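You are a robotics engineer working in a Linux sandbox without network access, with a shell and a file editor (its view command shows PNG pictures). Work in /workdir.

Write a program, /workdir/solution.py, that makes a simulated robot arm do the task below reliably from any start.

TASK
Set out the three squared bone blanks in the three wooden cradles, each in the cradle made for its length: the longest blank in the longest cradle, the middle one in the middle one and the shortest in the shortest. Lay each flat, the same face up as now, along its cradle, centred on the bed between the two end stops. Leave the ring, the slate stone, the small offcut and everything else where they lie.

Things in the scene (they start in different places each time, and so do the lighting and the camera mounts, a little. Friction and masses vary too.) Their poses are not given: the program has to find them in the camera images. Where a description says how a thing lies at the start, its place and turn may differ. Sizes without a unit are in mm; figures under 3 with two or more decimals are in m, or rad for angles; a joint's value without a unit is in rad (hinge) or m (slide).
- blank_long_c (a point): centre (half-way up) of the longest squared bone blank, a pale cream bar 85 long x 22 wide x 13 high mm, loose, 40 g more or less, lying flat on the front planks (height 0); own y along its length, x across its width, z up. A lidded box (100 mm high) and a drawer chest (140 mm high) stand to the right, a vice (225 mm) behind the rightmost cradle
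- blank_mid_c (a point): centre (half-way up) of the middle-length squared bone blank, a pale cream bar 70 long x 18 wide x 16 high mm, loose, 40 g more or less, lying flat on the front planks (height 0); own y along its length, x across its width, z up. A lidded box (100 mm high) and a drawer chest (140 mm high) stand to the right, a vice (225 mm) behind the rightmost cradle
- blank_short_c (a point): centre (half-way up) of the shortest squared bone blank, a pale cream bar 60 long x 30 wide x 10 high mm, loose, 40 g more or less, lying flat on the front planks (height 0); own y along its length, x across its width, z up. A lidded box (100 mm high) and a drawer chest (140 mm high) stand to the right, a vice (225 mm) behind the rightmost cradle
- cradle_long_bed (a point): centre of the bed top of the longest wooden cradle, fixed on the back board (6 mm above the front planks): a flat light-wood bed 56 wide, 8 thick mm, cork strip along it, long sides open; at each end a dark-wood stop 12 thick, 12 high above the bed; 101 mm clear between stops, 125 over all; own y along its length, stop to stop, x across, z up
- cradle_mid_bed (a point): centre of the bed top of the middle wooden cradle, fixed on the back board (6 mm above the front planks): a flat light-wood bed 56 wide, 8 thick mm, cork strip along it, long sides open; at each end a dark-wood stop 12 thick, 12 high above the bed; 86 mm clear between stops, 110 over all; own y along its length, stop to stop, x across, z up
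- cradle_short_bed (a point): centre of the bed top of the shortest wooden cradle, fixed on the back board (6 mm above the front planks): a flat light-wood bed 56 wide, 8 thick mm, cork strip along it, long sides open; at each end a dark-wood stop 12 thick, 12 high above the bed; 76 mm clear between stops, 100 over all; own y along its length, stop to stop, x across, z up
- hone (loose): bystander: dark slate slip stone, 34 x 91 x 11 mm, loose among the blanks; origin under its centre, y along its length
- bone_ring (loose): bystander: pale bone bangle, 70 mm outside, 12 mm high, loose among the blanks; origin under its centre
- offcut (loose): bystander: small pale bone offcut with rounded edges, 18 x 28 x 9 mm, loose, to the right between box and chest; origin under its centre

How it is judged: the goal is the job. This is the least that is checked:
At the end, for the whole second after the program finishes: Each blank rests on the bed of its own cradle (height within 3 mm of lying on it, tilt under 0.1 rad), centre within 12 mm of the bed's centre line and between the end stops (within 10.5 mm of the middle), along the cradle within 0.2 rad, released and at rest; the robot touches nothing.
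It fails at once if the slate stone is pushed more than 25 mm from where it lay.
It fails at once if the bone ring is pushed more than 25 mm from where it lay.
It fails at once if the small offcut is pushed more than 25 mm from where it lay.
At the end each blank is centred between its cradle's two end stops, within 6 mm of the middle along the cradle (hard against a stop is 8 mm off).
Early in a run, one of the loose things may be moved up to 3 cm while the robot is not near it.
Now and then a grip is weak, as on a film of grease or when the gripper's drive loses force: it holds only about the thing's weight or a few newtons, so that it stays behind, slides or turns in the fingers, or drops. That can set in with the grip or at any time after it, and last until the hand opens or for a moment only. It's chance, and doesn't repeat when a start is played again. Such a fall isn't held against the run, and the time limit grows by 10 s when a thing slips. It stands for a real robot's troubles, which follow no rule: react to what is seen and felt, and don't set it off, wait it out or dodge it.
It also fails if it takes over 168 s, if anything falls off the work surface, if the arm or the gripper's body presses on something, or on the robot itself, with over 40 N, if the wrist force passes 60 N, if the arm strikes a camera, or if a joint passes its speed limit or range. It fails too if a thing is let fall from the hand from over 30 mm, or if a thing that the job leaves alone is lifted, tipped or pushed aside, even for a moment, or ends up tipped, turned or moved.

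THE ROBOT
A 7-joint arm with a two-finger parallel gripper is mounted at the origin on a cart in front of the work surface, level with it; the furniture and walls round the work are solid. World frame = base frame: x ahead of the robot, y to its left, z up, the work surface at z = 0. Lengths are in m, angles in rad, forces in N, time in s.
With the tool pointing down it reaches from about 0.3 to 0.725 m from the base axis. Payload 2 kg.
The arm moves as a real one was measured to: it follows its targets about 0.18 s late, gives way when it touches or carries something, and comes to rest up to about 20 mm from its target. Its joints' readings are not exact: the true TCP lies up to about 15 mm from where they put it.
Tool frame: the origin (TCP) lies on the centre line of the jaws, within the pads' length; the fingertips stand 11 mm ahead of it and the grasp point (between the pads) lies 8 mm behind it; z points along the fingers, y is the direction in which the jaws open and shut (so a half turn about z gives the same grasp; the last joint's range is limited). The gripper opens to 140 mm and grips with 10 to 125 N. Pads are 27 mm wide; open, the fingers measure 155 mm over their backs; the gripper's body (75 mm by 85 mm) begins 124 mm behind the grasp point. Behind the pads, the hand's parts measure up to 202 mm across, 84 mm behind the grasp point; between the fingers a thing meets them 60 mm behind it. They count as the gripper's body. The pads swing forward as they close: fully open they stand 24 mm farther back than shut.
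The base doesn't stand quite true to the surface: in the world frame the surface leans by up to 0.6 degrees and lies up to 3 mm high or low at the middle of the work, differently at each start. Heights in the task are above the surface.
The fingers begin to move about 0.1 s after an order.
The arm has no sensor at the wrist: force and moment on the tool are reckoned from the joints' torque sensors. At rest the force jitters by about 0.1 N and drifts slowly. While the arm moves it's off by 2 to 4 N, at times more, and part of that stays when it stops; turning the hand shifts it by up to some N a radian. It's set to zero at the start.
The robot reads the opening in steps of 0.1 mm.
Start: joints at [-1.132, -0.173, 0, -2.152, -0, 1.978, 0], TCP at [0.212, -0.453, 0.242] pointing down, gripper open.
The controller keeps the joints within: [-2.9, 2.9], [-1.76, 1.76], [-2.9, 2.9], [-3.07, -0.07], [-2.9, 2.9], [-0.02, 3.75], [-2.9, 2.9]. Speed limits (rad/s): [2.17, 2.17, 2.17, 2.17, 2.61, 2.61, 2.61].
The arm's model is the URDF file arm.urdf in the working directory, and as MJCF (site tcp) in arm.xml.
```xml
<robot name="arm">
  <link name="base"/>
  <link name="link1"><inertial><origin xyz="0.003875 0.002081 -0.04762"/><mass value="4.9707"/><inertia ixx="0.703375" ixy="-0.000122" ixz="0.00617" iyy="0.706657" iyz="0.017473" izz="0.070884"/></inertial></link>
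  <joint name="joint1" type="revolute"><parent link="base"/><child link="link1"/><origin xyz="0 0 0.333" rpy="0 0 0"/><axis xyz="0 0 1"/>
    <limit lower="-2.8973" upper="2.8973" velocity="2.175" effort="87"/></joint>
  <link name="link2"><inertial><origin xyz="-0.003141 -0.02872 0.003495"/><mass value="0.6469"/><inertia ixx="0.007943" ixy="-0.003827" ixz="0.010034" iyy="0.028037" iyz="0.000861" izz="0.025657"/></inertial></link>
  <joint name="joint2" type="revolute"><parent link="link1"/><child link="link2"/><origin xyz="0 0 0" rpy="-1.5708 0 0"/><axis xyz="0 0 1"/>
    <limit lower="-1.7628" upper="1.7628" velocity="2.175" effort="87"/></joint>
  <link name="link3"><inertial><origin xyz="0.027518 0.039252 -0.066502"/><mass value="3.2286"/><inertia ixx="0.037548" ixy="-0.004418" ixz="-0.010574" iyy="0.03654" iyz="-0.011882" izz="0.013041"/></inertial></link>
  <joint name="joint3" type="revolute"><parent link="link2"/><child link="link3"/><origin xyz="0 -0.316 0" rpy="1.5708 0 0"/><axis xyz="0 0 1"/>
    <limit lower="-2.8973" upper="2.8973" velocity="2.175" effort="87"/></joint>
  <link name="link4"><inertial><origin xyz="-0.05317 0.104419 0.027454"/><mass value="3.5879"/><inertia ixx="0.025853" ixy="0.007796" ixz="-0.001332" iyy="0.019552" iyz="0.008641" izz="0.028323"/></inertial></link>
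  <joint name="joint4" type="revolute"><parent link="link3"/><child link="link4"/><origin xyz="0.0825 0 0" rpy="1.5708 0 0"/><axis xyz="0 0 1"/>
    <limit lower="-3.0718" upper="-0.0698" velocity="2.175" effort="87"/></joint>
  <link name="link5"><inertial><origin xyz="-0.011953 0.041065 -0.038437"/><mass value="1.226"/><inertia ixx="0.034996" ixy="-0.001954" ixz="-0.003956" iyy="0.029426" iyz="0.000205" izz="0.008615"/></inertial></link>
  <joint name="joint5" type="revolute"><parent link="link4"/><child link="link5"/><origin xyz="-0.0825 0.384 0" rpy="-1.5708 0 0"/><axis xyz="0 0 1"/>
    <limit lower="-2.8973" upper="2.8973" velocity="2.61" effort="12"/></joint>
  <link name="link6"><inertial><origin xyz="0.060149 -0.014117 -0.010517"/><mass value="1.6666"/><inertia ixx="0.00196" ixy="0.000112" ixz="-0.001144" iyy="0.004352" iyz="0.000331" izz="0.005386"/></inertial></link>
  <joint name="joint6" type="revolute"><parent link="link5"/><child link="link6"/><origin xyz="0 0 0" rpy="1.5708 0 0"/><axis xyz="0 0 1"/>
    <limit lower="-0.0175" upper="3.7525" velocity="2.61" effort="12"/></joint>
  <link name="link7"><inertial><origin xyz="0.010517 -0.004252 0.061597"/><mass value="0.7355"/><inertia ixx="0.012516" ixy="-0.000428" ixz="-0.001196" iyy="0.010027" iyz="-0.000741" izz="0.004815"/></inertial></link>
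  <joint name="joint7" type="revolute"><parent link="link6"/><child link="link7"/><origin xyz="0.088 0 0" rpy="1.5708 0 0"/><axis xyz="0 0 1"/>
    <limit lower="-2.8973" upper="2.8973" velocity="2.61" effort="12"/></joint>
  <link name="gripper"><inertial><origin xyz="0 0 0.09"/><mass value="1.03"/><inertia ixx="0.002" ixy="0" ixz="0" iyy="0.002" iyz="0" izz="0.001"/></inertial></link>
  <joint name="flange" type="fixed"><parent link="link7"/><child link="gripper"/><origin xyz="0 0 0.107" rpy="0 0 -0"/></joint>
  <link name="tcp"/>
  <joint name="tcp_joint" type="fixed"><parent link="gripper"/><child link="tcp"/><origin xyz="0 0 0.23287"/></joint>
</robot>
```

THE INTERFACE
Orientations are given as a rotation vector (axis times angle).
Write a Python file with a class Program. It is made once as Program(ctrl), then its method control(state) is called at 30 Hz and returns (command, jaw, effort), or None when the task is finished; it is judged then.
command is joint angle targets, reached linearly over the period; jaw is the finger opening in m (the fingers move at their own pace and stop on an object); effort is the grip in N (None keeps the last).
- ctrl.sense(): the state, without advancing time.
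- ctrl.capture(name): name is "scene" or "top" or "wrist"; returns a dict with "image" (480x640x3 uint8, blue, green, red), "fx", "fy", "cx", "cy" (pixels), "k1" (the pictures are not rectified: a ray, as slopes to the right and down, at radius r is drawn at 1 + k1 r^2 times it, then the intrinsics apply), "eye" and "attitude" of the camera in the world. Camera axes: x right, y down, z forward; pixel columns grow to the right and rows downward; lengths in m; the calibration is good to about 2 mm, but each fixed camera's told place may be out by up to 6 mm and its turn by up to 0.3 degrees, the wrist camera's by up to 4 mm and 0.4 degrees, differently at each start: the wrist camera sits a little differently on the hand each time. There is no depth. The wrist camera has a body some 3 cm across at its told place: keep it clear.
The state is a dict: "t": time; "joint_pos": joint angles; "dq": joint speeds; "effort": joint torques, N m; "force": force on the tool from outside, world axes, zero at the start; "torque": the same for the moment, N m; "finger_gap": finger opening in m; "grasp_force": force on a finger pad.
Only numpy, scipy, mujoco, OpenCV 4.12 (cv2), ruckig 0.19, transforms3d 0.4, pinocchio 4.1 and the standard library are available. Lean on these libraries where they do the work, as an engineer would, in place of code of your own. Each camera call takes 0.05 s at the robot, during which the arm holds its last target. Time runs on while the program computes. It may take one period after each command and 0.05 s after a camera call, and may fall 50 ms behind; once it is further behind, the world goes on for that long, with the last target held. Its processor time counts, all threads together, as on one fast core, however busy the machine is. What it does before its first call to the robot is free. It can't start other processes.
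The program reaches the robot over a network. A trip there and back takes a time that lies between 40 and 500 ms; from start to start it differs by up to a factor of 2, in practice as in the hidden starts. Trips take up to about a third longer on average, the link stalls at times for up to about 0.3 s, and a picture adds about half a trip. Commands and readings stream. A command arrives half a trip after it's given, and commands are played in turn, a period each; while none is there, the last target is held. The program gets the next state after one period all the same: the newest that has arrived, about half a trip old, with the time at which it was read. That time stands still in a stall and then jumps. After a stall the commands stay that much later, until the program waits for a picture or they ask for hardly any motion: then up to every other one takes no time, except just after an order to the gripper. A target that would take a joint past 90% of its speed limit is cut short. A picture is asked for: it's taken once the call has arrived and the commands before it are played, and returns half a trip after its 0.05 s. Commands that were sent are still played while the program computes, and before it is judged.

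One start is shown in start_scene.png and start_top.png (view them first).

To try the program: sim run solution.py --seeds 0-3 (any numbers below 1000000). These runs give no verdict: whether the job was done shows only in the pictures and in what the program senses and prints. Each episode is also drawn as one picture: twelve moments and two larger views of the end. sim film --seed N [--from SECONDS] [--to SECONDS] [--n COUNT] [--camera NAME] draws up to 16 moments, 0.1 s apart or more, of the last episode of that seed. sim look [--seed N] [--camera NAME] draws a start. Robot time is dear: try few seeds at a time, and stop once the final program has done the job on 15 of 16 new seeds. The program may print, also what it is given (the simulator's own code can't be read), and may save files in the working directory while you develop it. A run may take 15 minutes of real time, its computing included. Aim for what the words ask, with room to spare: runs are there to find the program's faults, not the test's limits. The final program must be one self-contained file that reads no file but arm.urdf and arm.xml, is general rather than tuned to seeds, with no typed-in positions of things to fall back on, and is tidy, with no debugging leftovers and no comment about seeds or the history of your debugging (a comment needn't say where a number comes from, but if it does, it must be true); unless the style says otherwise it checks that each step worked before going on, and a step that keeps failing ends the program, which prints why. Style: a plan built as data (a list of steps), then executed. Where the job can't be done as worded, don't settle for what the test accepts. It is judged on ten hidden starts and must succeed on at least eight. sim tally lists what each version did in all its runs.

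View /workdir/start_scene.png

View /workdir/start_top.png

```bash
cd /workdir; ls -la; cat arm.xml; sim --help; sim run --help; sim look --help; sim film --help; nproc
```

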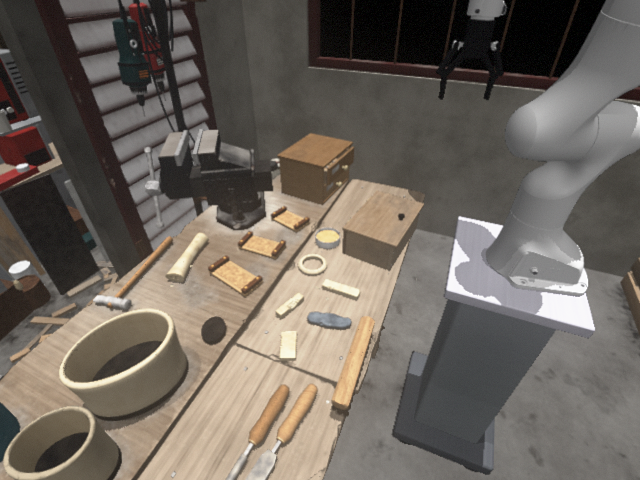

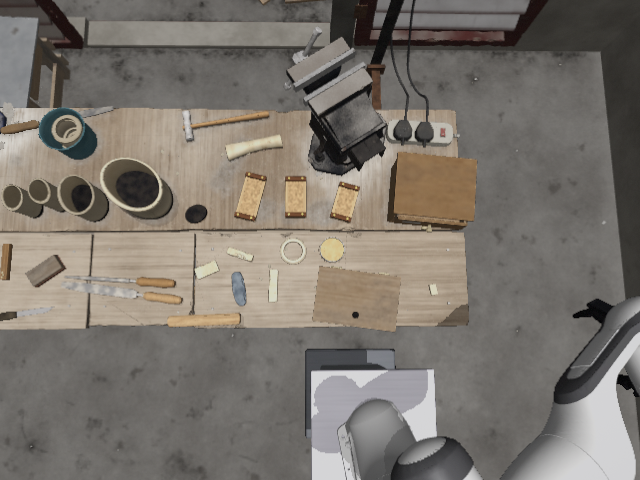

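```text
total 872
drwxr-xr-x  3 agent agent   4096 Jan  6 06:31 .
drwxr-xr-x 23 root  root    4096 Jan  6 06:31 ..
-rw-r--r--  1 agent agent   3564 Jan  1  1970 arm.urdf
-rw-r--r--  1 agent agent   2537 Jan  1  1970 arm.xml
drwxr-xr-x  2 agent agent   4096 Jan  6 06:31 pics
-rw-r--r--  1 agent agent 491318 Jan  1  1970 start_scene.png
-rw-r--r--  1 agent agent 378719 Jan  1  1970 start_top.png
<mujoco model="arm">
  <compiler angle="radian" eulerseq="XYZ"/>
  <worldbody>
    <body name="link1" pos="0 0 0.333" euler="0 0 0">
      <joint name="joint1" axis="0 0 1" range="-2.8973 2.8973" armature="0.187"/>
      <inertial pos="0.003875 0.002081 -0.04762" mass="4.9707" fullinertia="0.703375 0.706657 0.070884 -0.000122 0.00617 0.017473"/>
      <body name="link2" pos="0 0 0" euler="-1.5708 0 0">
        <joint name="joint2" axis="0 0 1" range="-1.7628 1.7628" armature="0.0886"/>
        <inertial pos="-0.003141 -0.02872 0.003495" mass="0.6469" fullinertia="0.007943 0.028037 0.025657 -0.003827 0.010034 0.000861"/>
        <body name="link3" pos="0 -0.316 0" euler="1.5708 0 0">
          <joint name="joint3" axis="0 0 1" range="-2.8973 2.8973" armature="0.0942"/>
          <inertial pos="0.027518 0.039252 -0.066502" mass="3.2286" fullinertia="0.037548 0.03654 0.013041 -0.004418 -0.010574 -0.011882"/>
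          <body name="link4" pos="0.0825 0 0" euler="1.5708 0 0">
            <joint name="joint4" axis="0 0 1" range="-3.0718 -0.0698" armature="0.119"/>
            <inertial pos="-0.05317 0.104419 0.027454" mass="3.5879" fullinertia="0.025853 0.019552 0.028323 0.007796 -0.001332 0.008641"/>
            <body name="link5" pos="-0.0825 0.384 0" euler="-1.5708 0 0">
              <joint name="joint5" axis="0 0 1" range="-2.8973 2.8973" armature="0.0706"/>
              <inertial pos="-0.011953 0.041065 -0.038437" mass="1.226" fullinertia="0.034996 0.029426 0.008615 -0.001954 -0.003956 0.000205"/>
              <body name="link6" pos="0 0 0" euler="1.5708 0 0">
                <joint name="joint6" axis="0 0 1" range="-0.0175 3.7525" armature="0.0382"/>
                <inertial pos="0.060149 -0.014117 -0.010517" mass="1.6666" fullinertia="0.00196 0.004352 0.005386 0.000112 -0.001144 0.000331"/>
                <body name="link7" pos="0.088 0 0" euler="1.5708 0 0">
                  <joint name="joint7" axis="0 0 1" range="-2.8973 2.8973" armature="0.0348"/>
                  <inertial pos="0.010517 -0.004252 0.061597" mass="0.7355" fullinertia="0.012516 0.010027 0.004815 -0.000428 -0.001196 -0.000741"/>
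                  <body name="gripper" pos="0 0 0.107" euler="0 0 -0">
                    <inertial pos="0 0 0.090" mass="1.03" diaginertia="0.002 0.002 0.001"/>
                    <site name="tcp" pos="0 0 0.23287"/>
                  </body>
                </body>
              </body>
            </body>
          </body>
        </body>
      </body>
    </body>
  </worldbody>
</mujoco>usage: sim [-h] {run,look,film,tally} ...

positional arguments:
  {run,look,film,tally}

options:
  -h, --help            show this help message and exit
usage: sim run [-h] [--seeds SEEDS] [--film] program

positional arguments:
  program

options:
  -h, --help     show this help message and exit
  --seeds SEEDS
  --film
usage: sim look [-h] [--seed SEED] [--camera CAMERA]

options:
  -h, --help       show this help message and exit
  --seed SEED
  --camera CAMERA
usage: sim film [-h] [--seed SEED] [--from START] [--to STOP] [--n N]
                [--camera CAMERA]

options:
  -h, --help       show this help message and exit
  --seed SEED
  --from START
  --to STOP
  --n N
  --camera CAMERA
4
```

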